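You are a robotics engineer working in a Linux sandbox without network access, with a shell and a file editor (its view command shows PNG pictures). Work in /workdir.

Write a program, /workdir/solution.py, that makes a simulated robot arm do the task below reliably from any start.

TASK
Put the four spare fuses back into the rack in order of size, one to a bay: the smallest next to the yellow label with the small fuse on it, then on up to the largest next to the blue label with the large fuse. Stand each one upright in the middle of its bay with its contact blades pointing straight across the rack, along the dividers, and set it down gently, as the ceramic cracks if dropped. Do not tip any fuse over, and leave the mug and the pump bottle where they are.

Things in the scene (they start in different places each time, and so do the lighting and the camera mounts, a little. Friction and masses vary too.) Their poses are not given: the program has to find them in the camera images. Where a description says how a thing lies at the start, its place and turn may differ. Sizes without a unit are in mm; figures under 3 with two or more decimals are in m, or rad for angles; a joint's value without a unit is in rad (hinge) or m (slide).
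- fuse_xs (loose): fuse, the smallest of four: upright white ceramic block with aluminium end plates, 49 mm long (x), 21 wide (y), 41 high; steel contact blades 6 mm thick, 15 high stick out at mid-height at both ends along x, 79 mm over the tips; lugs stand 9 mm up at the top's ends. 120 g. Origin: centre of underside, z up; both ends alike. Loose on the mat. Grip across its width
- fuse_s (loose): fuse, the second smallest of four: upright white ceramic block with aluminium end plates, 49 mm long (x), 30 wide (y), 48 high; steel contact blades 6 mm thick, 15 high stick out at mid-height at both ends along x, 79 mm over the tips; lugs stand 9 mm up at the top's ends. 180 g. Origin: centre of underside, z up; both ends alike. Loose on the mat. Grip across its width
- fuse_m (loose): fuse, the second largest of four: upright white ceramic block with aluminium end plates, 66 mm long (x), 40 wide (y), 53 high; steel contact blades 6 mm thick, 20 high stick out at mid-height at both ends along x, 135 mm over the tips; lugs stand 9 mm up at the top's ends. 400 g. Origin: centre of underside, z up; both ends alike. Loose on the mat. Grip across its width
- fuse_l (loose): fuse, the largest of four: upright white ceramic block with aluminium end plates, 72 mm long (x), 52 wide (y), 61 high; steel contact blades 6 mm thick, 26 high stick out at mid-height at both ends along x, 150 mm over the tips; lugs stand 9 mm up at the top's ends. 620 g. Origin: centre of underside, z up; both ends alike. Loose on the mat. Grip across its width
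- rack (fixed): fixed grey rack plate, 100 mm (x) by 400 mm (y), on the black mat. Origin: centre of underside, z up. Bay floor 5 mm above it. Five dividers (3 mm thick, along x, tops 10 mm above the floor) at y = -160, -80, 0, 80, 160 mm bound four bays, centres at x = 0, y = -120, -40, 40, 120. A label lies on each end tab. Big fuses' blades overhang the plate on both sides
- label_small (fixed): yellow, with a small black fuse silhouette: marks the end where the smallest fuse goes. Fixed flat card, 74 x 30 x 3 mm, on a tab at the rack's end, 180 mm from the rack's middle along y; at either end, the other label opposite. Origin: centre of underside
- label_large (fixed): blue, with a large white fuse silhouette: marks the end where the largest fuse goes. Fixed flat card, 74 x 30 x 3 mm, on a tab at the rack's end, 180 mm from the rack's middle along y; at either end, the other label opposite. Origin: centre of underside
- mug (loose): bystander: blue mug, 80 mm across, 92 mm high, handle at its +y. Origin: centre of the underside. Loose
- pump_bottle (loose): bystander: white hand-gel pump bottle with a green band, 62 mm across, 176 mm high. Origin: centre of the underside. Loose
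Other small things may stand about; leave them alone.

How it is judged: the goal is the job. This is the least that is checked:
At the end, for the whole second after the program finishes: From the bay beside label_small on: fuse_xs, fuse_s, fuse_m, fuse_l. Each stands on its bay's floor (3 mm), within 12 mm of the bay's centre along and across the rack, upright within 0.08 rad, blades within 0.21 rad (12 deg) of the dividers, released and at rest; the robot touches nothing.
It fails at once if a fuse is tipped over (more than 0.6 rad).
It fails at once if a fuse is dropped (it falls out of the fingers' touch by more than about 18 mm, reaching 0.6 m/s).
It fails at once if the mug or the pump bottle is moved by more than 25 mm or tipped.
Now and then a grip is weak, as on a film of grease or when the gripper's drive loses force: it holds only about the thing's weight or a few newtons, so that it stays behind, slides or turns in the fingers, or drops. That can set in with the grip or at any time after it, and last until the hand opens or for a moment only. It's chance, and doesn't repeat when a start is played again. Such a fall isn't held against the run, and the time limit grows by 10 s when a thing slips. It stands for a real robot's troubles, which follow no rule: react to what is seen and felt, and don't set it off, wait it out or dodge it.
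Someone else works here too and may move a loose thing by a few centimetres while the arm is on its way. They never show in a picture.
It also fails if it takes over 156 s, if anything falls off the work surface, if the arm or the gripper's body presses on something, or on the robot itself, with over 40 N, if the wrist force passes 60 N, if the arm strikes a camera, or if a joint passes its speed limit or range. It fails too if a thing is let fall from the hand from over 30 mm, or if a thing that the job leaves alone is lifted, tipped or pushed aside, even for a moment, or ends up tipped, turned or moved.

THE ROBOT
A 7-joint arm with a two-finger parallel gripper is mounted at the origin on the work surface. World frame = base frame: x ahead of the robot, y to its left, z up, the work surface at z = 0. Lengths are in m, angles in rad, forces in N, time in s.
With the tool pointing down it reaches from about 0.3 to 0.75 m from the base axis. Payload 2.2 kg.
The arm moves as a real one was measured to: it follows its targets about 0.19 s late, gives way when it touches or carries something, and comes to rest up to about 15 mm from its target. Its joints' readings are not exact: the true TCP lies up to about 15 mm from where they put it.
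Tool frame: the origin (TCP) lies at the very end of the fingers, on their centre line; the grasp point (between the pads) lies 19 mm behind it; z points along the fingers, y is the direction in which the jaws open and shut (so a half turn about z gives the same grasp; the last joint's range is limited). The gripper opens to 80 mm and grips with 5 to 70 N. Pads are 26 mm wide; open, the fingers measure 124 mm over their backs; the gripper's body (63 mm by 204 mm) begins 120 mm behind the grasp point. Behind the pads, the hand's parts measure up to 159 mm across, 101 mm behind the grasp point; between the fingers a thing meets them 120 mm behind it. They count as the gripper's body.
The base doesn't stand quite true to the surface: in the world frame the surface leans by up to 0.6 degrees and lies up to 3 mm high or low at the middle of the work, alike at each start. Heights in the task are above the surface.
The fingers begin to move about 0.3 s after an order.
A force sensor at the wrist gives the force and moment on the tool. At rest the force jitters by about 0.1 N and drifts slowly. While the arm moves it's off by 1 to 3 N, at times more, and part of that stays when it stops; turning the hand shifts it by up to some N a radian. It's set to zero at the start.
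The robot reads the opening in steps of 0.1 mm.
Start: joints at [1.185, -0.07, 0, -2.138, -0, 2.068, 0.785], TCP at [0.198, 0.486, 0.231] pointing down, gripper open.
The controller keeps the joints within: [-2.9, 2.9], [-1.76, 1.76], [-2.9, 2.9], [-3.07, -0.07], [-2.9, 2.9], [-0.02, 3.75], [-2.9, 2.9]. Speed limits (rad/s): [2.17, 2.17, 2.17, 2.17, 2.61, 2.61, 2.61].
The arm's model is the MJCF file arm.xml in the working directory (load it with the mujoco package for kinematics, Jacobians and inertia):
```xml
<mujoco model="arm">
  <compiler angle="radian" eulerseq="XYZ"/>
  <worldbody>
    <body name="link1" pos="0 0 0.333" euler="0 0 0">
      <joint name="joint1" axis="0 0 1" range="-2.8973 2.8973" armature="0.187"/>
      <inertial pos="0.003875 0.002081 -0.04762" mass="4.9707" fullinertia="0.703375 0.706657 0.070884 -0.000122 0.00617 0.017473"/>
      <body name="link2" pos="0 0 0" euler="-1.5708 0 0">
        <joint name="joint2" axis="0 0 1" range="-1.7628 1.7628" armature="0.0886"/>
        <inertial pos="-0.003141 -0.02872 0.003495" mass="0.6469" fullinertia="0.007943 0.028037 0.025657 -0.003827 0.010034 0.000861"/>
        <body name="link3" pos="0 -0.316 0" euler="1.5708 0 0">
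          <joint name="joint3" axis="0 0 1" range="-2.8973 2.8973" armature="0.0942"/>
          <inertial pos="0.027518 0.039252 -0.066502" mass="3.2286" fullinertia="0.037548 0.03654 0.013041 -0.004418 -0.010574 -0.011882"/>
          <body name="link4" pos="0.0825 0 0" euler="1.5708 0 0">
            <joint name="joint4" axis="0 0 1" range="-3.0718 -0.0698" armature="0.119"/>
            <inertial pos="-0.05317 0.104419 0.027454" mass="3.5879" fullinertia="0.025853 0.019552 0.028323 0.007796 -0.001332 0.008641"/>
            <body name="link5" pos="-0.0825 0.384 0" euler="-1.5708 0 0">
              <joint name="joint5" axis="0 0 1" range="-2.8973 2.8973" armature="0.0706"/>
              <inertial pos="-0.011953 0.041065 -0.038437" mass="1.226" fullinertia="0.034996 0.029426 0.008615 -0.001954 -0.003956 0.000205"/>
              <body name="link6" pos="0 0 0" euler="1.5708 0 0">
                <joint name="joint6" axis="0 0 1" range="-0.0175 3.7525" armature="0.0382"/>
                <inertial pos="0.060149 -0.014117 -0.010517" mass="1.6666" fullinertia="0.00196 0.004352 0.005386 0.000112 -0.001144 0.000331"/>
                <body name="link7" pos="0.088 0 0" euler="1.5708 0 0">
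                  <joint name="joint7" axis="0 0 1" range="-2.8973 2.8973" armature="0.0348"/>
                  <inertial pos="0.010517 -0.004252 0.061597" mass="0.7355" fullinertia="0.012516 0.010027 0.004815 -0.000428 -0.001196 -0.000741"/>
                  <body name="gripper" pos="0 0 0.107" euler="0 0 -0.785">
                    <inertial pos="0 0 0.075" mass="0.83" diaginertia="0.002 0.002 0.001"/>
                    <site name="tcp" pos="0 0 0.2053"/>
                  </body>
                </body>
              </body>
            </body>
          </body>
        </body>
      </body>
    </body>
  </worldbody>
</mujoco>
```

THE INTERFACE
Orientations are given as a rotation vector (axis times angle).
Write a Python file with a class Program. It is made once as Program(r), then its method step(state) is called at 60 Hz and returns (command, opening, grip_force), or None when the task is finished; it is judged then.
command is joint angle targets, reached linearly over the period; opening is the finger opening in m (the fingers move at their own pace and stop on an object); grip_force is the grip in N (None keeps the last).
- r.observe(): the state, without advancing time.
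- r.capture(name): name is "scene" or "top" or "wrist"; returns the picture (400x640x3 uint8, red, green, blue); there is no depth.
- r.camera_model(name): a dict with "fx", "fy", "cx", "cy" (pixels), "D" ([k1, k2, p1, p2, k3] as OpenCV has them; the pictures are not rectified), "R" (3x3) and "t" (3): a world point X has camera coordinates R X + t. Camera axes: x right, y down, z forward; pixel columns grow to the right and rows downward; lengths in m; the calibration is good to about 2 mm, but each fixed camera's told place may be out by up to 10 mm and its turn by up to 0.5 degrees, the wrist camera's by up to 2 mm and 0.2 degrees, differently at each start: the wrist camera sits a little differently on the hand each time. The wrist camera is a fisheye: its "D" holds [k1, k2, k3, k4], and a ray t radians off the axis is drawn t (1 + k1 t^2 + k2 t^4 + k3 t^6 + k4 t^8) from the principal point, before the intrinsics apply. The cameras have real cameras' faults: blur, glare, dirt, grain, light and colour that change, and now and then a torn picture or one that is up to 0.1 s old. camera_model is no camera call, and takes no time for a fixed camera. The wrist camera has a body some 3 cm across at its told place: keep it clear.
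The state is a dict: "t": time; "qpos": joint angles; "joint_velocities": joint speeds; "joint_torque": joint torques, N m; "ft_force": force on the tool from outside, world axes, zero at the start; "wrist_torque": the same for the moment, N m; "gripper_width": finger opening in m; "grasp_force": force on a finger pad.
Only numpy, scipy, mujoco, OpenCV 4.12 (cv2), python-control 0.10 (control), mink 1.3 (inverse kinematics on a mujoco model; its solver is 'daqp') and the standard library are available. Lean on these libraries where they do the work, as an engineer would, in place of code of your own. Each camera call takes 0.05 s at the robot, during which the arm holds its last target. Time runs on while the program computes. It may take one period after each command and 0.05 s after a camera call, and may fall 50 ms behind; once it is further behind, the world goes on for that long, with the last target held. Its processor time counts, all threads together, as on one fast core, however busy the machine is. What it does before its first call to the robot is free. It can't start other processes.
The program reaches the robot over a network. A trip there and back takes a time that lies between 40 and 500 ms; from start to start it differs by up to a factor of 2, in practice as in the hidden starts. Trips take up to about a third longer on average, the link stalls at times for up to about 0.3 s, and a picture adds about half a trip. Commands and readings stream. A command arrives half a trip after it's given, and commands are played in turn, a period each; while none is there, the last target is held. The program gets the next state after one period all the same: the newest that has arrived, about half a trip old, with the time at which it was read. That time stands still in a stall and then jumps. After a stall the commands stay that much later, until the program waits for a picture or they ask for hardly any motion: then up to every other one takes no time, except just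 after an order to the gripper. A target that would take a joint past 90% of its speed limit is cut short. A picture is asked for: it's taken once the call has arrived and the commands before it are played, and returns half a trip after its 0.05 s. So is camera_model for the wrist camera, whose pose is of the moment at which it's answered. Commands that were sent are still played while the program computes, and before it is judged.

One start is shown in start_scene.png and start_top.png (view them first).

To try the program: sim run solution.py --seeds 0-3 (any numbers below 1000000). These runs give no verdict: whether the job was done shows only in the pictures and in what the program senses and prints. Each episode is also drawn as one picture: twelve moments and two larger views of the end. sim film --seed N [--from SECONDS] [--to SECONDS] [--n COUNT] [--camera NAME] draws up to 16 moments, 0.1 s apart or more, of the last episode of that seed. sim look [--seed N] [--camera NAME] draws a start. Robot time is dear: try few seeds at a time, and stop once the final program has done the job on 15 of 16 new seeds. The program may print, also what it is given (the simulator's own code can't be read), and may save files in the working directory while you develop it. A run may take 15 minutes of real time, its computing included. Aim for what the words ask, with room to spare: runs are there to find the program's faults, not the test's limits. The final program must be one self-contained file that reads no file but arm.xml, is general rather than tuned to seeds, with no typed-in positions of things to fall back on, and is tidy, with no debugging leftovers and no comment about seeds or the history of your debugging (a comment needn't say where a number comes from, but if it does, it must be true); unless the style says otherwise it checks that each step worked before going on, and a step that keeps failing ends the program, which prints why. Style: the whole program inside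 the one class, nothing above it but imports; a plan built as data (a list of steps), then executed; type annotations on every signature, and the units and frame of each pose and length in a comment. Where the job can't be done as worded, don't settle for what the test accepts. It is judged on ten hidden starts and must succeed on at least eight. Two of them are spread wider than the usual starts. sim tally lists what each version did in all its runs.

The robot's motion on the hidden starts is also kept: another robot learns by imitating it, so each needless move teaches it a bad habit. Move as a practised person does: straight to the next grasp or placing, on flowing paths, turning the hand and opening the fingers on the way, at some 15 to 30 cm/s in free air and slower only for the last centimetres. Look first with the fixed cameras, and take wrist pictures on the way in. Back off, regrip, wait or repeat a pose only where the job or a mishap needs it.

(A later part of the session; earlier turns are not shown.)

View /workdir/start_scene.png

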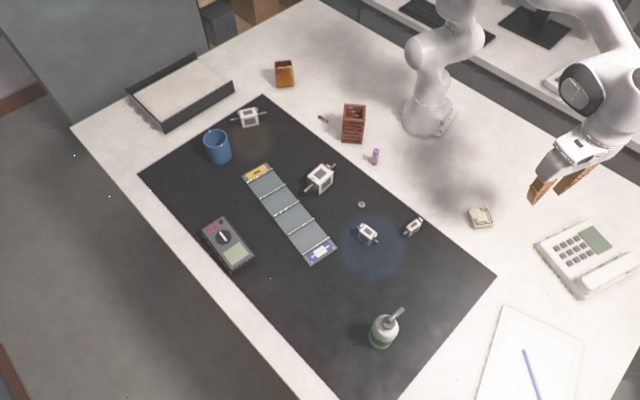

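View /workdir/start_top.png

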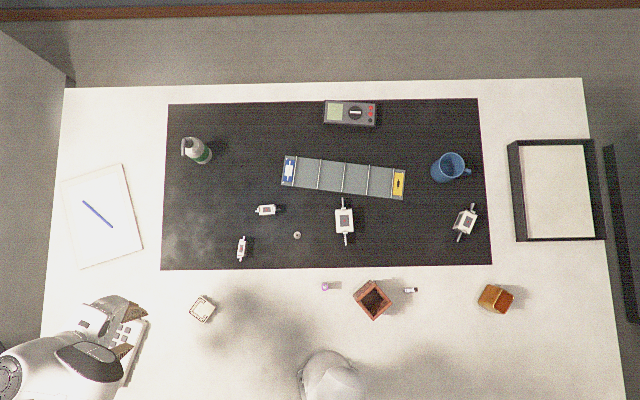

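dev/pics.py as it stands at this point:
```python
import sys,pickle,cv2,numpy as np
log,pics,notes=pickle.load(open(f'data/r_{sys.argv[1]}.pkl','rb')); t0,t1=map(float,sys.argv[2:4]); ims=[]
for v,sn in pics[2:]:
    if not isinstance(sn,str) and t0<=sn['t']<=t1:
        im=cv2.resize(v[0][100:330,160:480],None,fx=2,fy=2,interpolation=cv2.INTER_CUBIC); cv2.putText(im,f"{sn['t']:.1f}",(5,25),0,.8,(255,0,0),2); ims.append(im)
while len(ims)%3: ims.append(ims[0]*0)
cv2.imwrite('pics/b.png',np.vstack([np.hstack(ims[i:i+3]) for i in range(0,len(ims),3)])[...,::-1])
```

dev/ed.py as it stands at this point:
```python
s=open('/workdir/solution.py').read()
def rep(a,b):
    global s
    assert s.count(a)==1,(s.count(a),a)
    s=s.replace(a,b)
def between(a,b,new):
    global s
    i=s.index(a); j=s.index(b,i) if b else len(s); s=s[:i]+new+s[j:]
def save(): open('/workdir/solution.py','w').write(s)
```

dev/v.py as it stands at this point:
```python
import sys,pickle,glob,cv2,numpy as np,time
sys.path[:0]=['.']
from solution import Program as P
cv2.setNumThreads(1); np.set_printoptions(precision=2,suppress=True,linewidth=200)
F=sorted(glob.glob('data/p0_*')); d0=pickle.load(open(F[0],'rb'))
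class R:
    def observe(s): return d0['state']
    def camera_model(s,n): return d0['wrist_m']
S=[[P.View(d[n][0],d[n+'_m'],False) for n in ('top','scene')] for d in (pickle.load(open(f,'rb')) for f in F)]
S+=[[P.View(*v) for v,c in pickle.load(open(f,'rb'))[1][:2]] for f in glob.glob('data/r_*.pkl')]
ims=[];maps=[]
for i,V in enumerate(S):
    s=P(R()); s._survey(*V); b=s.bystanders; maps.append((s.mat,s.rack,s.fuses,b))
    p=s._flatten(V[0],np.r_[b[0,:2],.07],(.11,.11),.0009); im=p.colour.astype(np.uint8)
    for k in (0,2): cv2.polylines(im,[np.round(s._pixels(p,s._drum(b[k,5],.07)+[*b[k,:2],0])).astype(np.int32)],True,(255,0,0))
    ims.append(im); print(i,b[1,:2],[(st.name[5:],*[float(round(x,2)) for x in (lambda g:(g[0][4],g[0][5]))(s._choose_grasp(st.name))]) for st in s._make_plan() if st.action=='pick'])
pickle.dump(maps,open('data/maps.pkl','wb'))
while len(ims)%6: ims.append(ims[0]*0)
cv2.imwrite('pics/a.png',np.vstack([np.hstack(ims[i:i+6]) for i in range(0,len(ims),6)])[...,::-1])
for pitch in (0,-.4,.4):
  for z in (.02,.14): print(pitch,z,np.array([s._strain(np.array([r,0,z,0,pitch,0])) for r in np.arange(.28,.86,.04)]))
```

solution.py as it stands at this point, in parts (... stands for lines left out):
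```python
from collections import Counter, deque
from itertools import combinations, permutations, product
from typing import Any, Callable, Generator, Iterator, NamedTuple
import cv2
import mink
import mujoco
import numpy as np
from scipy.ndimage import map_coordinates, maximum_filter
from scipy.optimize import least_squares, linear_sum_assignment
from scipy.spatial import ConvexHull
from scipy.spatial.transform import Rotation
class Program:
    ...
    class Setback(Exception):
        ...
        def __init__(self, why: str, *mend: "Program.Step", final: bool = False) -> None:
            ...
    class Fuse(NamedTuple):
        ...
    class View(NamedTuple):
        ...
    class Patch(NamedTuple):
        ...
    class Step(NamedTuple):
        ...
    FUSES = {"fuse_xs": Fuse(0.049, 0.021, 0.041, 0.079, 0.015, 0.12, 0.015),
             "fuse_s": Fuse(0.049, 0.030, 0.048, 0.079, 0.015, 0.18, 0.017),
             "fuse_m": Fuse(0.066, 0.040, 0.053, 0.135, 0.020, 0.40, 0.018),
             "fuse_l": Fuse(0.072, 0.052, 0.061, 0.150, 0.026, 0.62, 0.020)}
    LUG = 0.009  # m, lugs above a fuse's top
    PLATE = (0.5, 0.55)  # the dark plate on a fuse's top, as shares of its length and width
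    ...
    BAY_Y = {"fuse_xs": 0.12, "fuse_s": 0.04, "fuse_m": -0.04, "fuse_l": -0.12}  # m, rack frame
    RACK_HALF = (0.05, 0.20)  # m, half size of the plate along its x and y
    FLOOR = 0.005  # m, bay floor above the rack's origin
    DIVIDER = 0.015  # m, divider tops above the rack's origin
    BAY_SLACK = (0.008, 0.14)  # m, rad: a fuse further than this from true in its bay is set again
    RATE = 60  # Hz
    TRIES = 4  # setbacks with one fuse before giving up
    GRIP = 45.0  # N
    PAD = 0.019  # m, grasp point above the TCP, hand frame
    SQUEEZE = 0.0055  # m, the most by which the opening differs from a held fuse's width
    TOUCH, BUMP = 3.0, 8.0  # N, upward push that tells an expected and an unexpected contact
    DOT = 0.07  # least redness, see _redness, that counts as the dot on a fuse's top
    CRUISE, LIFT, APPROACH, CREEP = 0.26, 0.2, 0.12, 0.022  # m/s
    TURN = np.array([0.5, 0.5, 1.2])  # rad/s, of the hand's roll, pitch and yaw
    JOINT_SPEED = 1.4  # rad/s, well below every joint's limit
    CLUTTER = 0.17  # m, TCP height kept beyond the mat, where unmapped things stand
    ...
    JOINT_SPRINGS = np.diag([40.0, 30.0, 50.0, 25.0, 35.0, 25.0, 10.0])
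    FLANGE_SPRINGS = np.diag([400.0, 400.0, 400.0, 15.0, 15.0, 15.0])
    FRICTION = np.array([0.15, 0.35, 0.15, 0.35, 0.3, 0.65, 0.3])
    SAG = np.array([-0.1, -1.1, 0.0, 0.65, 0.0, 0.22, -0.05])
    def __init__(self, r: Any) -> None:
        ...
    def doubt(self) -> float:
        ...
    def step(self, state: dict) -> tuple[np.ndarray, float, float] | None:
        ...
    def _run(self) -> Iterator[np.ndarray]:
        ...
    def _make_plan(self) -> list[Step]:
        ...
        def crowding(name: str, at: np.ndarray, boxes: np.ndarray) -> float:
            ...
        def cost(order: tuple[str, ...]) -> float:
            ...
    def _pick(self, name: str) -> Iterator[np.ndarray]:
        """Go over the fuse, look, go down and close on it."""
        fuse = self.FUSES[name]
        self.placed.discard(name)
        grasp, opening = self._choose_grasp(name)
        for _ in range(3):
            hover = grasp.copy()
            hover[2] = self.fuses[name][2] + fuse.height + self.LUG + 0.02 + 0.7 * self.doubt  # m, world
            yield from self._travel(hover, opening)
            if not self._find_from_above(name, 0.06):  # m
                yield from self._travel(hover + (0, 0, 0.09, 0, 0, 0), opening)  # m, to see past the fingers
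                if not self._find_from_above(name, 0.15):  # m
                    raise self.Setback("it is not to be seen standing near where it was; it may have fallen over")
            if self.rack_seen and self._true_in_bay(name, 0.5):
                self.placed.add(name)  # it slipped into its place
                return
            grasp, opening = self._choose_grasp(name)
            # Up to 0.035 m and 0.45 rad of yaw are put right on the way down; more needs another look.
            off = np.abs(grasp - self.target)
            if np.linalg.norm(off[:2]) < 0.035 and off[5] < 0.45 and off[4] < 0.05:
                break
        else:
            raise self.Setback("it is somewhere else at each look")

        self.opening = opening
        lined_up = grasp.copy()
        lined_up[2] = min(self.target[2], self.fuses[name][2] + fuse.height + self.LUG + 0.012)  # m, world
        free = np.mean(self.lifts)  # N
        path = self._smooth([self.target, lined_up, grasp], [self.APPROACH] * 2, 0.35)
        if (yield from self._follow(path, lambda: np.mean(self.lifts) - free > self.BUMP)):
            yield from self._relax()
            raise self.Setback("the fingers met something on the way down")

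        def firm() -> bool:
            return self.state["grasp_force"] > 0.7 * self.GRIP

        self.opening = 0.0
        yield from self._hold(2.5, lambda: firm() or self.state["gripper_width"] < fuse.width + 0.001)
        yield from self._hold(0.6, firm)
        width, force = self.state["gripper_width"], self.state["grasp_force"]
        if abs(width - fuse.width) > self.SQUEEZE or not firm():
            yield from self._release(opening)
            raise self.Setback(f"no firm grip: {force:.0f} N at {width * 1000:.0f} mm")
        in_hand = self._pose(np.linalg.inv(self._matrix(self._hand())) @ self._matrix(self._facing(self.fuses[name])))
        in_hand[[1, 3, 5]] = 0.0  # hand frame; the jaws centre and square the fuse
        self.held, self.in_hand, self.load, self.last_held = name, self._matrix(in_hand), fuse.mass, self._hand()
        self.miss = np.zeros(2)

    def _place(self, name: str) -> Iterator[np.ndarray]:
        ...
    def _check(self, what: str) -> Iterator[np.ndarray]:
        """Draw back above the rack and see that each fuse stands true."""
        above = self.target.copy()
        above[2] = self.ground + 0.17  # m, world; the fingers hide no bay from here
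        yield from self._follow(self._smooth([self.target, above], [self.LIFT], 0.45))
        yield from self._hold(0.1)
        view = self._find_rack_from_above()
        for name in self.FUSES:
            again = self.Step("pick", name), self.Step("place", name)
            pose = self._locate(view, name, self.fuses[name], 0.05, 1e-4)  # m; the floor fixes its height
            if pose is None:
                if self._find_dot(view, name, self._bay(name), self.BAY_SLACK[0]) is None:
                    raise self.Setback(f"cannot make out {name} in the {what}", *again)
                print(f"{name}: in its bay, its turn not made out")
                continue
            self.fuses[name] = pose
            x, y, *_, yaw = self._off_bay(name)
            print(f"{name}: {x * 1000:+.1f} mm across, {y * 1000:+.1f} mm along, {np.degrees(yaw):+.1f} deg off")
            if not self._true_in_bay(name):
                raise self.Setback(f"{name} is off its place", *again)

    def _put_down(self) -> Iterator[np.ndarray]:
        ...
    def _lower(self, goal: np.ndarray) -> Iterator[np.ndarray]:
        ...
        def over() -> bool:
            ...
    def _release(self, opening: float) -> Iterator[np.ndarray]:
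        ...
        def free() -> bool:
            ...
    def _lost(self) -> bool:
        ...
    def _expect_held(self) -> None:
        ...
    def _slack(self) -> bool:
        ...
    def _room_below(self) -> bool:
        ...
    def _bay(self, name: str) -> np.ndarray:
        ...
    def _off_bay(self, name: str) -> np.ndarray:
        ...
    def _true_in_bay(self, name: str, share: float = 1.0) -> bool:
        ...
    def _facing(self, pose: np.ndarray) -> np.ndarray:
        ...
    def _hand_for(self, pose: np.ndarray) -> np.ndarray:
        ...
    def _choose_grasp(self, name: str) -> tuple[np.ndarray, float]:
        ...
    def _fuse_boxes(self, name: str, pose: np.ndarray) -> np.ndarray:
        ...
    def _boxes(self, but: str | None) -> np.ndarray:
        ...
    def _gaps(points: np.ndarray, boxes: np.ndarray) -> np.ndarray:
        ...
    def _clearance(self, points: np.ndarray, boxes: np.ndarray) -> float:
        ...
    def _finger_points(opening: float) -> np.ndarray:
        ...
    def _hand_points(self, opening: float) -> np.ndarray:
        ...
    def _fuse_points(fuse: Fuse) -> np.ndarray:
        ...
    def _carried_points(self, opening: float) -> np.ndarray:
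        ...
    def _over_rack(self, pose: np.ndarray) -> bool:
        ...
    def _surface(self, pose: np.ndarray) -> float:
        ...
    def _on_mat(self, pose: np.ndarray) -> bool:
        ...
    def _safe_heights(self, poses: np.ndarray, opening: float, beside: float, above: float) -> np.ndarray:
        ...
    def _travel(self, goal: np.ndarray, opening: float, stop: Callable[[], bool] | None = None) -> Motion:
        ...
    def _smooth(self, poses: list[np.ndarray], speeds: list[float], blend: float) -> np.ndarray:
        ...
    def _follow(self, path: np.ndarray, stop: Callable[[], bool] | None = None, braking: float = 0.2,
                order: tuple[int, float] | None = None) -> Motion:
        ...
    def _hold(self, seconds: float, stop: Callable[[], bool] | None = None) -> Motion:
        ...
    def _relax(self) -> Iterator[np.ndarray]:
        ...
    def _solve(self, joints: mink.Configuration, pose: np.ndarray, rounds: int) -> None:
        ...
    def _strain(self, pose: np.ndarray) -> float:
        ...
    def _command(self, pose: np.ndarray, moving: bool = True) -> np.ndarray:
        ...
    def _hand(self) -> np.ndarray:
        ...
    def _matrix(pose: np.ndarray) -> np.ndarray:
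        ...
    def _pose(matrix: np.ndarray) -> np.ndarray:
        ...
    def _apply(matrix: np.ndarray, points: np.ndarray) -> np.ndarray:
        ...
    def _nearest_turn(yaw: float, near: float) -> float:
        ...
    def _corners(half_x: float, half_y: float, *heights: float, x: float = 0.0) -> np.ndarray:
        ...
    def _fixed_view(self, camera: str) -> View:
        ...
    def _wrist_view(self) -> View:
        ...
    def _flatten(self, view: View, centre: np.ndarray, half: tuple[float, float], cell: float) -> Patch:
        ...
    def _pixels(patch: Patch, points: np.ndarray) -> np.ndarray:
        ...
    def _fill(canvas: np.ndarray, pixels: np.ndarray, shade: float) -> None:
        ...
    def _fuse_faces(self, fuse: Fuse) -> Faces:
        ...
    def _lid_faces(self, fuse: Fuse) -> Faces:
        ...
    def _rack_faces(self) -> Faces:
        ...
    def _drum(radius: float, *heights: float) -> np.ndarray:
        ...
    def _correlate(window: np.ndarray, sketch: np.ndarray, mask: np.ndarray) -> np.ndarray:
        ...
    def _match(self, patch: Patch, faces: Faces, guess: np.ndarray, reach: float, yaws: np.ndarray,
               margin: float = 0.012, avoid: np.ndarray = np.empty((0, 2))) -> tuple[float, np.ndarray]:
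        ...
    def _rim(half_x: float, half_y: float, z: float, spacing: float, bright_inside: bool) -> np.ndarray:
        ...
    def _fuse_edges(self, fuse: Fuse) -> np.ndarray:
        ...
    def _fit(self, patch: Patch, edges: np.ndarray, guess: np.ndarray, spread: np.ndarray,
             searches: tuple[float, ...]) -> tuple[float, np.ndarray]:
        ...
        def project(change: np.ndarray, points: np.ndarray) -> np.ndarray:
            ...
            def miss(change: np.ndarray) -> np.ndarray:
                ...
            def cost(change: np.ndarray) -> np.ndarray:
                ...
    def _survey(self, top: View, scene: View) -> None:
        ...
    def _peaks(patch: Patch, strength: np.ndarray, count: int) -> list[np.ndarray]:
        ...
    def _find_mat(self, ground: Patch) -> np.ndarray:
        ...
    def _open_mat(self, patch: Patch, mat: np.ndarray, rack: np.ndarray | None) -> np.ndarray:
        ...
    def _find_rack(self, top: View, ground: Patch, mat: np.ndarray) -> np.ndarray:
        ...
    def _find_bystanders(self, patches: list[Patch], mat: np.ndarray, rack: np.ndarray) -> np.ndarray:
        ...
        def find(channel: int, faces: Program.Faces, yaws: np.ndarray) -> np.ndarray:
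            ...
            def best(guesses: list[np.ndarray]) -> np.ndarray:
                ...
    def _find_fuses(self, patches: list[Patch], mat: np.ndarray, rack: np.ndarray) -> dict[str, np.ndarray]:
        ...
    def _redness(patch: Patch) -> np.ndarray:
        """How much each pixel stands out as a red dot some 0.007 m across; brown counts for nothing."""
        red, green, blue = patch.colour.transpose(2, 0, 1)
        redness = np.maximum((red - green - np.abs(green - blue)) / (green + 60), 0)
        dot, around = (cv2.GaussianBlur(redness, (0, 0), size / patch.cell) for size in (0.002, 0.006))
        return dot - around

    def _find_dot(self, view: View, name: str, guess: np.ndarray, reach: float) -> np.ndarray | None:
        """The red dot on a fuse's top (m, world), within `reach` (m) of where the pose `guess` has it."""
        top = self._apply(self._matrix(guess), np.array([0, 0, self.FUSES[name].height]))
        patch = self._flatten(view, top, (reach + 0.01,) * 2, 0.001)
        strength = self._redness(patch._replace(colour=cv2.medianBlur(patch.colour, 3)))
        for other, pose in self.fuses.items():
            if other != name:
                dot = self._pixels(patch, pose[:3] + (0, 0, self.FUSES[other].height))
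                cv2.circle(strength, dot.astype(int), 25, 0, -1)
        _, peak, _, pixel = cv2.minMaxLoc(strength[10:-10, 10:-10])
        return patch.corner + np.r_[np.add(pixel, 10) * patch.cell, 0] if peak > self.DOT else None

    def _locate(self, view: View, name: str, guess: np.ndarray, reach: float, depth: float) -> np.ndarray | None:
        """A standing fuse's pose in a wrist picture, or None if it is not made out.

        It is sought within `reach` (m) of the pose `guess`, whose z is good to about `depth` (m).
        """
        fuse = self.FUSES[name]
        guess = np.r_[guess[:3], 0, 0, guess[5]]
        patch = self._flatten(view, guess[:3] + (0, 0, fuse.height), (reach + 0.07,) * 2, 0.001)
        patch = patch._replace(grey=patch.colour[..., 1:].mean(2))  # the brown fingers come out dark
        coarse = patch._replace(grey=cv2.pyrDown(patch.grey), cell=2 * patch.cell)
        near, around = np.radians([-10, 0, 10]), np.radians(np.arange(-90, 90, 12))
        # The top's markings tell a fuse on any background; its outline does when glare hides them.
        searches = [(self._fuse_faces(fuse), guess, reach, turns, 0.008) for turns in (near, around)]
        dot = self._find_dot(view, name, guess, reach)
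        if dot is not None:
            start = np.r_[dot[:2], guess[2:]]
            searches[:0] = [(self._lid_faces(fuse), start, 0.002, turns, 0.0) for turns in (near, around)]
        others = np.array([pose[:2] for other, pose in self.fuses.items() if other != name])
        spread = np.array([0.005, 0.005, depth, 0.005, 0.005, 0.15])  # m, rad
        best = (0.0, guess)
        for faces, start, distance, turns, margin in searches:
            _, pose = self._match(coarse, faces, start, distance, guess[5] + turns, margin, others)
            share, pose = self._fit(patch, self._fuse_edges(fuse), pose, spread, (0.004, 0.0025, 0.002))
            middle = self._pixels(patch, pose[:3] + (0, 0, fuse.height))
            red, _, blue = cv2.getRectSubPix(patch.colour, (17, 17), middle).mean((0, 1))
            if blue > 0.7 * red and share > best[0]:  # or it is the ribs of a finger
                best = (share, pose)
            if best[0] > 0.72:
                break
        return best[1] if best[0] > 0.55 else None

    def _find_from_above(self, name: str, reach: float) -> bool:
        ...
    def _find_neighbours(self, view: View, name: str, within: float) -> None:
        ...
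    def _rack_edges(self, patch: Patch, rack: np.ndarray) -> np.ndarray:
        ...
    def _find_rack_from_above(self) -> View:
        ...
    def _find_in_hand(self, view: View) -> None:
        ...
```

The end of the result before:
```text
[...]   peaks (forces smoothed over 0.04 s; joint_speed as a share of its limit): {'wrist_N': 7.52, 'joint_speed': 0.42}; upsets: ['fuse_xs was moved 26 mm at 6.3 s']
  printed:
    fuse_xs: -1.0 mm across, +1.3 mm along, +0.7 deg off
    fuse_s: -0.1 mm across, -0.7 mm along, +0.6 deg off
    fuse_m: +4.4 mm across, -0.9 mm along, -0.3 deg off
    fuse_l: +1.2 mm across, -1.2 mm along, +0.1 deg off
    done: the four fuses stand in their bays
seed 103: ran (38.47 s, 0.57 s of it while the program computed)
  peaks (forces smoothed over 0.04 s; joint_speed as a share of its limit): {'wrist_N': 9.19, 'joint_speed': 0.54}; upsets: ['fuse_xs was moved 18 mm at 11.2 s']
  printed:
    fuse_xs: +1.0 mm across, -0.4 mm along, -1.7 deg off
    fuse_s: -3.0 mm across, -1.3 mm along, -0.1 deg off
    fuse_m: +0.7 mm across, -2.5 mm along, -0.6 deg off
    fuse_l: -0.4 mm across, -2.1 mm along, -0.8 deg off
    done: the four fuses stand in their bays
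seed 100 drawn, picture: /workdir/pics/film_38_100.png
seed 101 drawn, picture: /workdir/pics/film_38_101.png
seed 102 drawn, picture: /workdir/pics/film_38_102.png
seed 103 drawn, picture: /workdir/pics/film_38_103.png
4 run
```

```bash
cd /workdir; sim run solution.py --seeds 104-107
```

View /workdir/pics/film_38_100.png

```text
seed 104: ran (43.16 s, 0.62 s of it while the program computed)
  peaks (forces smoothed over 0.04 s; joint_speed as a share of its limit): {'wrist_N': 7.43, 'joint_speed': 0.53}
  printed:
    fuse_xs: -0.3 mm across, +3.8 mm along, -1.6 deg off
    38.8 s: check rack: cannot make out fuse_s in the rack
    fuse_xs: -1.1 mm across, +2.9 mm along, +0.0 deg off
    fuse_s: +1.5 mm across, +1.8 mm along, -0.8 deg off
    fuse_m: +4.1 mm across, +1.8 mm along, -0.2 deg off
    fuse_l: +0.1 mm across, +0.2 mm along, +0.8 deg off
    done: the four fuses stand in their bays
seed 105: ran (39.28 s, 0.44 s of it while the program computed)
  peaks (forces smoothed over 0.04 s; joint_speed as a share of its limit): {'wrist_N': 6.78, 'joint_speed': 0.53}; upsets: ['fuse_xs was moved 29 mm at 6.5 s']
  printed:
    fuse_xs: -3.0 mm across, -2.9 mm along, -0.4 deg off
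    fuse_s: -0.4 mm across, -1.3 mm along, -0.4 deg off
    fuse_m: +4.3 mm across, -3.2 mm along, -1.9 deg off
    fuse_l: +2.6 mm across, -3.7 mm along, -2.0 deg off
    done: the four fuses stand in their bays
seed 106: ran (47.45 s, 0.72 s of it while the program computed)
  peaks (forces smoothed over 0.04 s; joint_speed as a share of its limit): {'wrist_N': 6.7, 'joint_speed': 0.48}
  printed:
    8.6 s: place fuse_xs: the grip went slack, so it was set down
    fuse_xs: -3.8 mm across, -0.6 mm along, -0.4 deg off
    fuse_s: -0.1 mm across, -0.1 mm along, -0.2 deg off
    fuse_m: +2.9 mm across, +0.3 mm along, -0.5 deg off
    fuse_l: -1.0 mm across, +1.6 mm along, +0.8 deg off
    done: the four fuses stand in their bays
seed 107: ran (53.55 s, 0.64 s of it while the program computed)
  peaks (forces smoothed over 0.04 s; joint_speed as a share of its limit): {'wrist_N': 7.5, 'joint_speed': 0.41}
  printed:
    9.0 s: place fuse_s: the grip went slack, so it was set down
    43.9 s: check rack: cannot make out fuse_xs in the rack
    fuse_xs: -0.4 mm across, -2.4 mm along, +0.1 deg off
    fuse_s: -1.9 mm across, -2.5 mm along, -0.6 deg off
    fuse_m: +1.2 mm across, -0.4 mm along, -0.5 deg off
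    fuse_l: +2.6 mm across, +0.9 mm along, -0.1 deg off
    done: the four fuses stand in their bays
seed 104 drawn, picture: /workdir/pics/film_42_104.png
seed 105 drawn, picture: /workdir/pics/film_42_105.png
seed 106 drawn, picture: /workdir/pics/film_42_106.png
seed 107 drawn, picture: /workdir/pics/film_42_107.png
4 run
```

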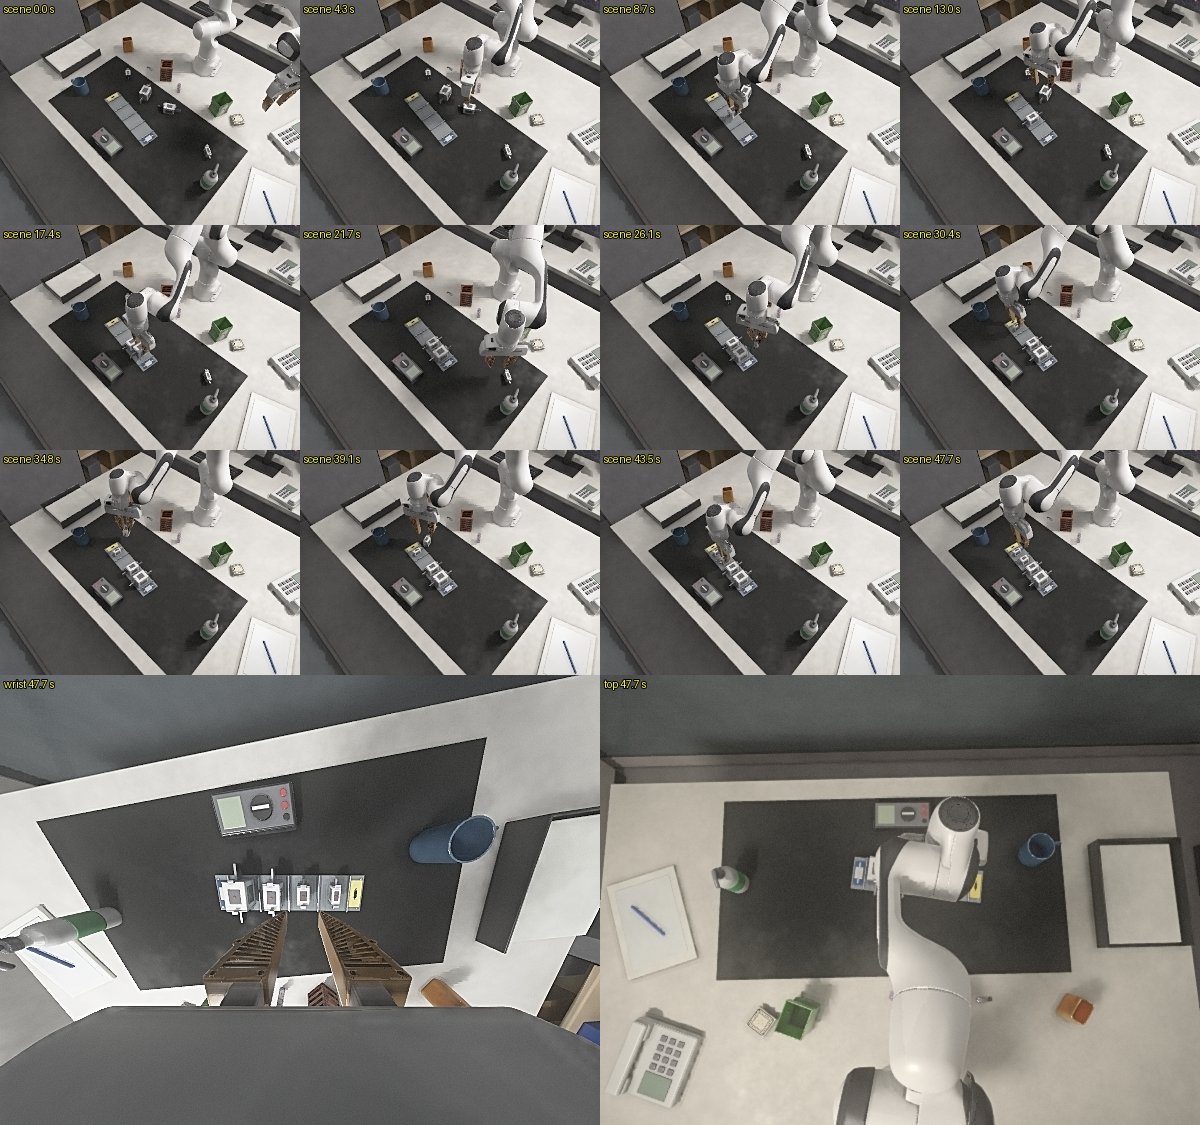

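```bash
cd /workdir; mv data/r_* data/old; cat solution.py dev/tail.txt > dev/logged.py; sim run dev/logged.py --seeds 104 > /tmp/a & sim run dev/logged.py --seeds 107 > /tmp/b; wait; cat /tmp/a /tmp/b; python - <<'E'
import pickle,glob,numpy as np
for f in glob.glob('data/r_*.pkl')+glob.glob('data/old/r_*.pkl'):
    log=pickle.load(open(f,'rb'))[0]; F=np.array([l[0]['grasp_force'] for l in log]); O=np.array([l[1][1] for l in log]); T=[l[0]['t'] for l in log]; out=[];on=False;m=99
    for i in range(len(F)):
        if O[i]>0:
            if on: out.append(round(float(m),1))
            on=False;m=99
        elif F[i]>40: on=True
        if on: m=min(m,F[i])
    print(f,out)
E
```

```text
seed 104: ran (48.85 s, 0.71 s of it while the program computed)
  peaks (forces smoothed over 0.04 s; joint_speed as a share of its limit): {'wrist_N': 7.44, 'joint_speed': 0.54}
  printed:
    39.0 s: check rack: cannot make out fuse_xs in the rack
    fuse_xs: -0.7 mm across, +1.6 mm along, -0.6 deg off
    fuse_s: +2.9 mm across, +0.6 mm along, -1.3 deg off
    fuse_m: +4.4 mm across, +0.9 mm along, -0.7 deg off
    fuse_l: -0.1 mm across, -0.8 mm along, +1.1 deg off
    done: the four fuses stand in their bays
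    log -0.0180
seed 104 drawn, picture: /workdir/pics/film_44_104.png
1 run
seed 107: ran (56.18 s, 0.42 s of it while the program computed)
  peaks (forces smoothed over 0.04 s; joint_speed as a share of its limit): {'wrist_N': 7.46, 'joint_speed': 0.42}
  printed:
    33.9 s: place fuse_l: the grip went slack, so it was set down
    42.9 s: check rack: cannot make out fuse_xs in the rack
    47.5 s: place fuse_xs: it slipped out of the fingers
    fuse_xs: +0.7 mm across, -2.0 mm along, -0.6 deg off
    fuse_s: -3.7 mm across, -0.3 mm along, +0.0 deg off
    fuse_m: +0.6 mm across, +1.1 mm along, -0.7 deg off
    fuse_l: +1.6 mm across, +1.2 mm along, -0.3 deg off
    done: the four fuses stand in their bays
    log -0.0284
seed 107 drawn, picture: /workdir/pics/film_43_107.png
1 run
data/r_-0.0284.pkl [41.3, 44.3, 45.0, 24.0, 45.0, 0.0, 45.0]
data/r_-0.0180.pkl [45.0, 44.9, 44.9, 44.8, 44.9]
data/old/r_-0.0305.pkl [4.1, 3.9, 44.8, 40.7]
data/old/r_-0.0010.pkl [44.9, 44.9, 44.7, 45.0]
data/old/r_-0.0227.pkl [43.7, 44.9, 23.2, 44.9]
data/old/r_-0.0133.pkl [4.1, 44.9, 44.9, 0.0, 4.1, 44.9]
data/old/r_0.0088.pkl [34.5, 0.0]
data/old/r_-0.0213.pkl [0.0]
data/old/r_-0.0056.pkl [41.6, 44.9, 0.0, 44.9, 45.0]
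data/old/r_0.0138.pkl [44.8, 45.0, 45.0, 45.0, 42.8, 0.0, 45.0, 44.8, 45.0]
data/old/r_-0.0060.pkl [2.6, 45.0, 44.8, 4.9, 45.0]
data/old/r_-0.0113.pkl [45.0, 44.9, 44.9]
data/old/r_-0.0036.pkl [43.6, 45.0, 44.9, 44.8]
```

```bash
cd /workdir; python - <<'E'
import pickle,glob,numpy as np
np.set_printoptions(precision=1,suppress=True,linewidth=220)
for f,t0 in (('data/r_-0.0284.pkl',0),('data/old/r_-0.0227.pkl',0),('data/old/r_0.0088.pkl',0)):
    log=pickle.load(open(f,'rb'))[0]; F=np.array([l[0]['grasp_force'] for l in log]); O=np.array([l[1][1] for l in log]); W=np.array([l[0]['gripper_width'] for l in log])*1000
    i=[k for k in range(3,len(F)) if F[k-1]>40 and F[k]<40 and O[k]==0]
    for k in i: print(f,log[k][0]['t'],F[k-6:k+12],W[k-6:k+12:3])
E
python dev/pics.py -0.0180 38 43.9; cp pics/b.png pics/c.png; python dev/pics.py -0.0284 42 45; python -c "
import cv2,numpy as np; cv2.imwrite('pics/b.png',np.vstack([cv2.imread('pics/c.png')[:460],cv2.imread('pics/b.png')[:460]]))"; grep -A8 -E '^(38|39|42)\.' data/r_*.txt | cut -c1-170 | head -40
```

View /workdir/pics/b.png

```text
data/r_-0.0284.pkl 30.725 [45.  45.  45.  44.9 44.9 45.  32.6 27.9 25.9 24.9 24.3 24.2 24.1 24.  24.  24.  24.  24. ] [50.2 50.2 50.4 50.8 50.8 50.8]
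data/r_-0.0284.pkl 47.125 [45.  45.  45.  45.  45.  45.  25.1 14.   9.6  7.5  7.   7.   6.8  6.7  6.6  6.5  3.6  0. ] [18.7 18.7 19.3 20.5 20.5 19.6]
data/old/r_-0.0227.pkl 23.475 [45.  45.  45.  45.  45.  45.  32.  27.2 25.1 24.1 23.6 23.4 23.3 23.3 23.2 23.2 23.2 23.2] [18.8 18.9 19.1 19.6 19.6 19.6]
data/old/r_0.0088.pkl 5.15 [45.  45.  45.  45.  45.  45.1 39.2 37.8 36.8 35.6 35.  34.6 34.6 34.6 34.5 34.5 34.5 34.5] [18.9 18.9 18.8 18.9 18.9 18.9]
data/old/r_0.0088.pkl 15.775 [45.  45.  45.  45.  45.  45.  28.2  7.2  0.   0.   0.   0.   0.   0.   0.   0.   0.   0. ] [27.8 27.8 28.3 31.6 33.  31.5]
data/r_-0.0180.txt:39.00 PIC 0.25 err [ 0.0001 -0.0005  0.0015  0.0066 -0.0005 -0.0029] v 0.021
data/r_-0.0180.txt:39.00 PICK fuse_xs
data/r_-0.0180.txt:39.00 grasp fuse_xs [ 0.6611 -0.1018  0.0358  0.      0.     -0.0903] 0.043
data/r_-0.0180.txt-40.99 PIC 0.29 err [-0.0005 -0.0016 -0.0001  0.0051  0.0016 -0.0045] v 0.007
data/r_-0.0180.txt-40.99 grasp fuse_xs [ 0.6596 -0.1026  0.0347  0.      0.     -0.0924] 0.043
data/r_-0.0180.txt:42.58 gripped fuse_xs 0.018816 44.9 err [-0.0013 -0.0005 -0.0025  0.0041  0.0017 -0.0026] inhand [ 0.0012  0.     -0.0143  0.     -0.002   0.    ] F [-
data/r_-0.0180.txt-43.66 PIC 0.23 err [ 0.0019  0.0028  0.0018  0.0046 -0.0041  0.    ] v 0.023
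data/r_-0.0180.txt-45.25 down: hand-goal [ 0.0007  0.0026 -0.0001  0.004  -0.0014 -0.0039] F [-1.3147  0.0548  3.071 ]
data/r_-0.0180.txt-47.33 PIC 0.28 err [ 0.0009  0.0033  0.0017  0.0058 -0.0037 -0.0023] v 0.022
--
data/r_-0.0284.txt:39.59 PIC 0.18 err [-0.0046 -0.0024 -0.0031 -0.0005  0.0025 -0.0021] v 0.061
data/r_-0.0284.txt-41.01 down: hand-goal [ 0.0008  0.0016  0.0036 -0.0017 -0.0011  0.0006] F [-1.1472  0.4501 -1.6841]
data/r_-0.0284.txt:42.92 PIC 0.16 err [ 0.0014  0.0015  0.0021 -0.0027 -0.0043  0.0003] v 0.007
data/r_-0.0284.txt:42.92 PICK fuse_xs
data/r_-0.0284.txt:42.92 grasp fuse_xs [0.6219 0.0204 0.0288 0.     0.     0.0875] 0.061
data/r_-0.0284.txt-44.75 PIC 0.17 err [-0.0005  0.0033  0.      0.0008  0.0021  0.0009] v 0.01
data/r_-0.0284.txt-44.75 grasp fuse_xs [0.6286 0.024  0.0288 0.     0.     0.0863] 0.061
data/r_-0.0284.txt-46.47 gripped fuse_xs 0.018944 41.0 err [-0.0027 -0.0005 -0.0026  0.0009  0.0021 -0.0005] inhand [ 0.0028  0.     -0.0133  0.     -0.0022  0.    ] F [-
data/r_-0.0284.txt-47.48 PIC 0.17 err [ 0.0052  0.0025  0.0035  0.0005 -0.007   0.0006] v 0.017
data/r_-0.0284.txt-47.48 PICK fuse_xs
data/r_-0.0284.txt-47.48 grasp fuse_xs [0.63   0.0234 0.0324 0.     0.     0.0851] 0.043
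data/r_-0.0284.txt-48.42 PIC 0.21 err [ 0.0014 -0.0013 -0.0006  0.0005 -0.0024 -0.0019] v 0.005
data/r_-0.0284.txt-48.42 grasp fuse_xs [0.6253 0.0233 0.0324 0.     0.     0.2424] 0.043
```

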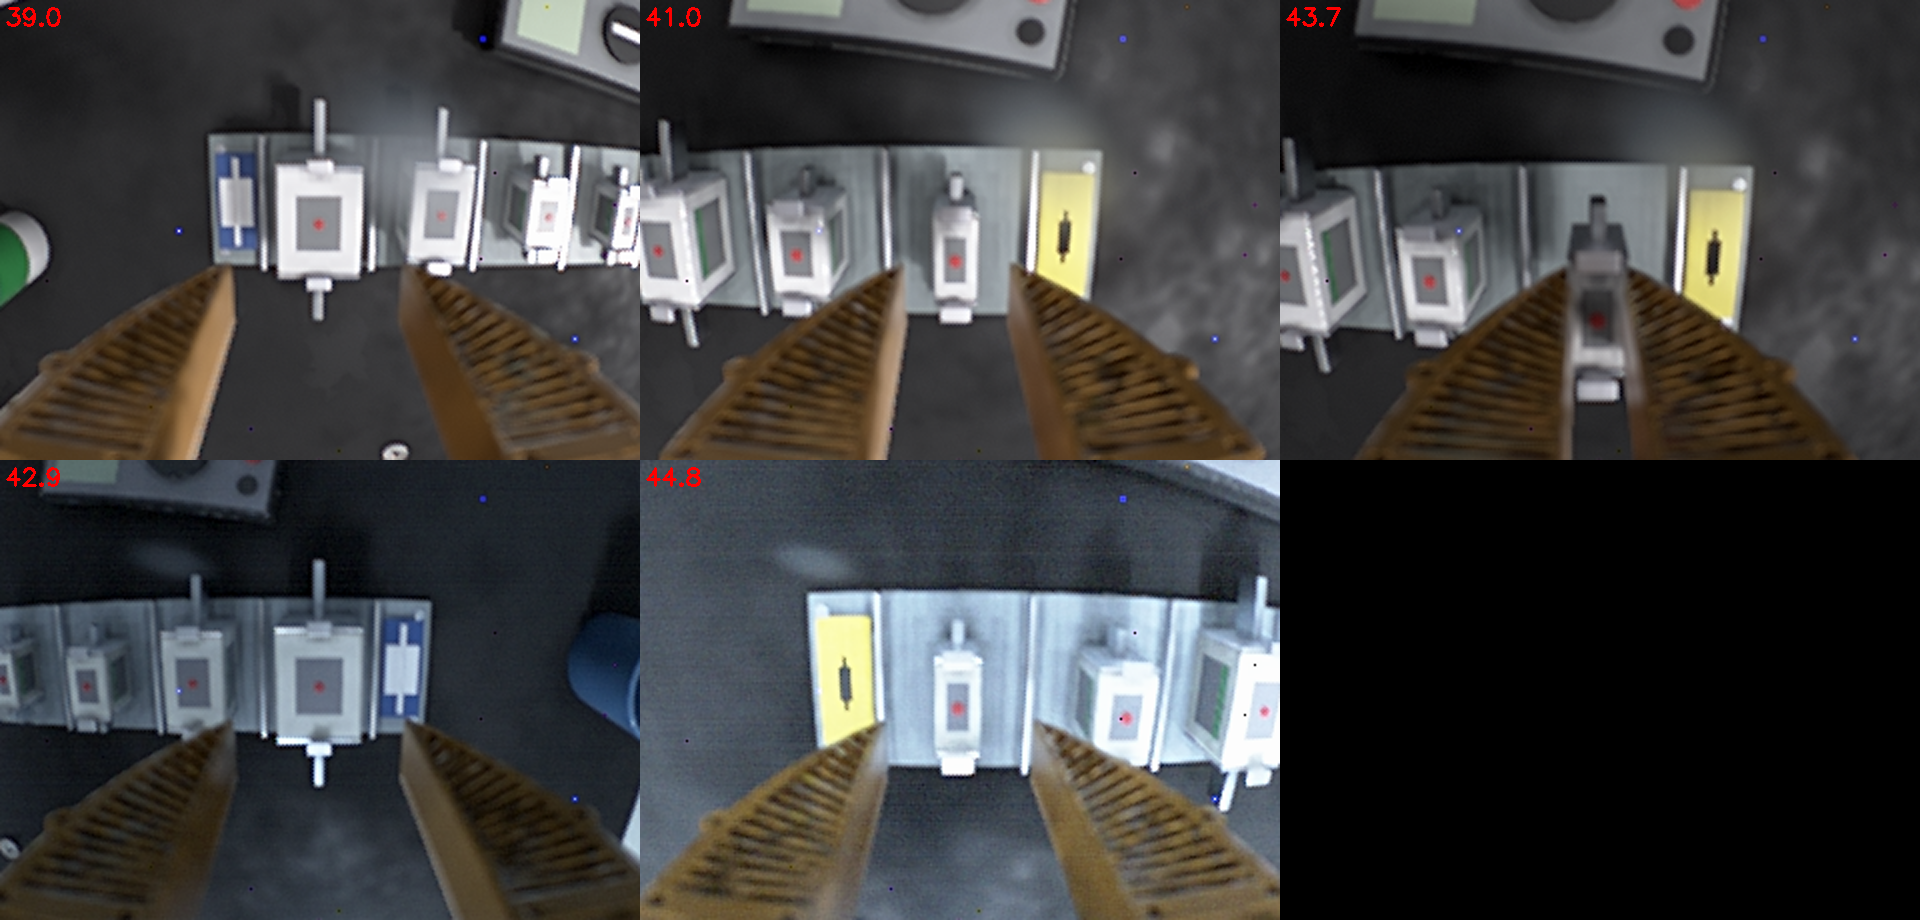

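```bash
cd /workdir; cat > dev/e10.py <<'E'
from ed import *
rep('''        strength = self._redness(patch._replace(colour=cv2.medianBlur(patch.colour, 3)))
''','''        neutral = np.median(patch.colour[patch.colour[..., 2] >= np.median(patch.colour[..., 2])], axis=0) + 1
        balance = np.clip(neutral[1] / neutral, 0.8, 1.25)  # takes out a colour cast
        strength = self._redness(patch._replace(colour=cv2.medianBlur(patch.colour, 3) * balance))
''')
rep("    def _find_dot(self, view: View, name: str, guess: np.ndarray, reach: float) -> np.ndarray | None:","    def _find_dot(self, view: View, name: str, guess: np.ndarray, reach: float,\n                  least: float = DOT) -> np.ndarray | None:")
rep("if peak > self.DOT else","if peak > least else")
rep("self._bay(name), self.BAY_SLACK[0]) is None","self._bay(name), self.BAY_SLACK[0], self.DOT / 3) is None")
rep("        dot = self._find_dot(view, name, guess, reach)\n","        dot = self._find_dot(view, name, guess, reach, self.DOT / 2)  # the edge fit weeds out a false one\n")
rep('''            if not self._find_from_above(name, 0.06):  # m
''','''            if self._over_rack(hover):
                self._find_rack_from_above()
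            if not self._find_from_above(name, 0.06):  # m
''')
rep('''            if self.rack_seen and self._true_in_bay(name, 0.5):
                self.placed.add(name)  # it slipped into its place
''','''            if self._over_rack(hover) and self._true_in_bay(name, 0.75):
                self.placed.add(name)  # it stands in its place already
''')
save()
E
(cd dev; python e10.py); cat > dev/v.py <<'E'
import sys,pickle,glob,cv2,numpy as np
sys.path[:0]=['.']
from solution import Program as P
np.set_printoptions(precision=1,suppress=True,linewidth=200)
s=P.__new__(P); rng=np.random.default_rng(0); fal=[]
def peak(*a):
    return next((t for t in (.2,.15,.1,.07,.05,.035,.023,.01) if s._find_dot(*a,t) is not None),0)
for f in glob.glob('data/r_*.pkl')+glob.glob('data/old/r_*.pkl'):
    log,pics,notes=pickle.load(open(f,'rb')); T=np.array([l[0]['t'] for l in log])
    for v,sn in pics[2:]:
        if isinstance(sn,str): continue
        v=P.View(*v); s.fuses=sn['fuses']; s.rack=sn['rack']
        for k in range(3):
            g=np.r_[sn['hand'][:2]+rng.uniform(-.15,.15,2),0.01,0,0,0]
            if min(np.linalg.norm(g[:2]-p[:2]) for p in [sn['hand'],*s.fuses.values()])>.08: fal.append(peak(v,'fuse_s',g,.04))
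        if len(sn['placed'])==4:
            s._wrist_view=lambda:v; s._hand=lambda:sn['hand']; s.state=log[min(np.searchsorted(T,sn['t']),len(T))-1][0]; s.held=None; s.rack_seen=True; s.bystanders=np.zeros((1,7)); s.mat=np.zeros((4,2)); s._find_rack_from_above(); o=[]
            for n in s.FUSES:
                p=s._locate(v,n,s.fuses[n],.05,1e-4)
                if p is not None: s.fuses[n]=p
                o.append((peak(v,n,s._bay(n),.008),None if p is None else s._off_bay(n)[[0,1,5]]*[1000,1000,57]))
            print(f[-11:-4],*o)
print(np.unique(fal,return_counts=True)[1],np.unique(fal)*100)
E
OMP_NUM_THREADS=1 python dev/v.py | sed 's/array//g'
```

```text
Traceback (most recent call last):
  File "/workdir/dev/v.py", line 17, in <module>
    s._wrist_view=lambda:v; s._hand=lambda:sn['hand']; s.state=log[min(np.searchsorted(T,sn['t']),len(T))-1][0]; s.held=None; s.rack_seen=True; s.bystanders=np.zeros((1,7)); s.mat=np.zeros((4,2)); s._find_rack_from_above(); o=[]
                                                                                                                                                                                                     ~~~~~~~~~~~~~~~~~~~~~~~^^
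  File "/workdir/solution.py", line 1053, in _find_rack_from_above
    pose[:3] = self._apply(motion, pose[:3]) if name in self.placed else pose[:3] + shift
                                                        ^^^^^^^^^^^
AttributeError: 'Program' object has no attribute 'placed'. Did you mean: '_place'?
```

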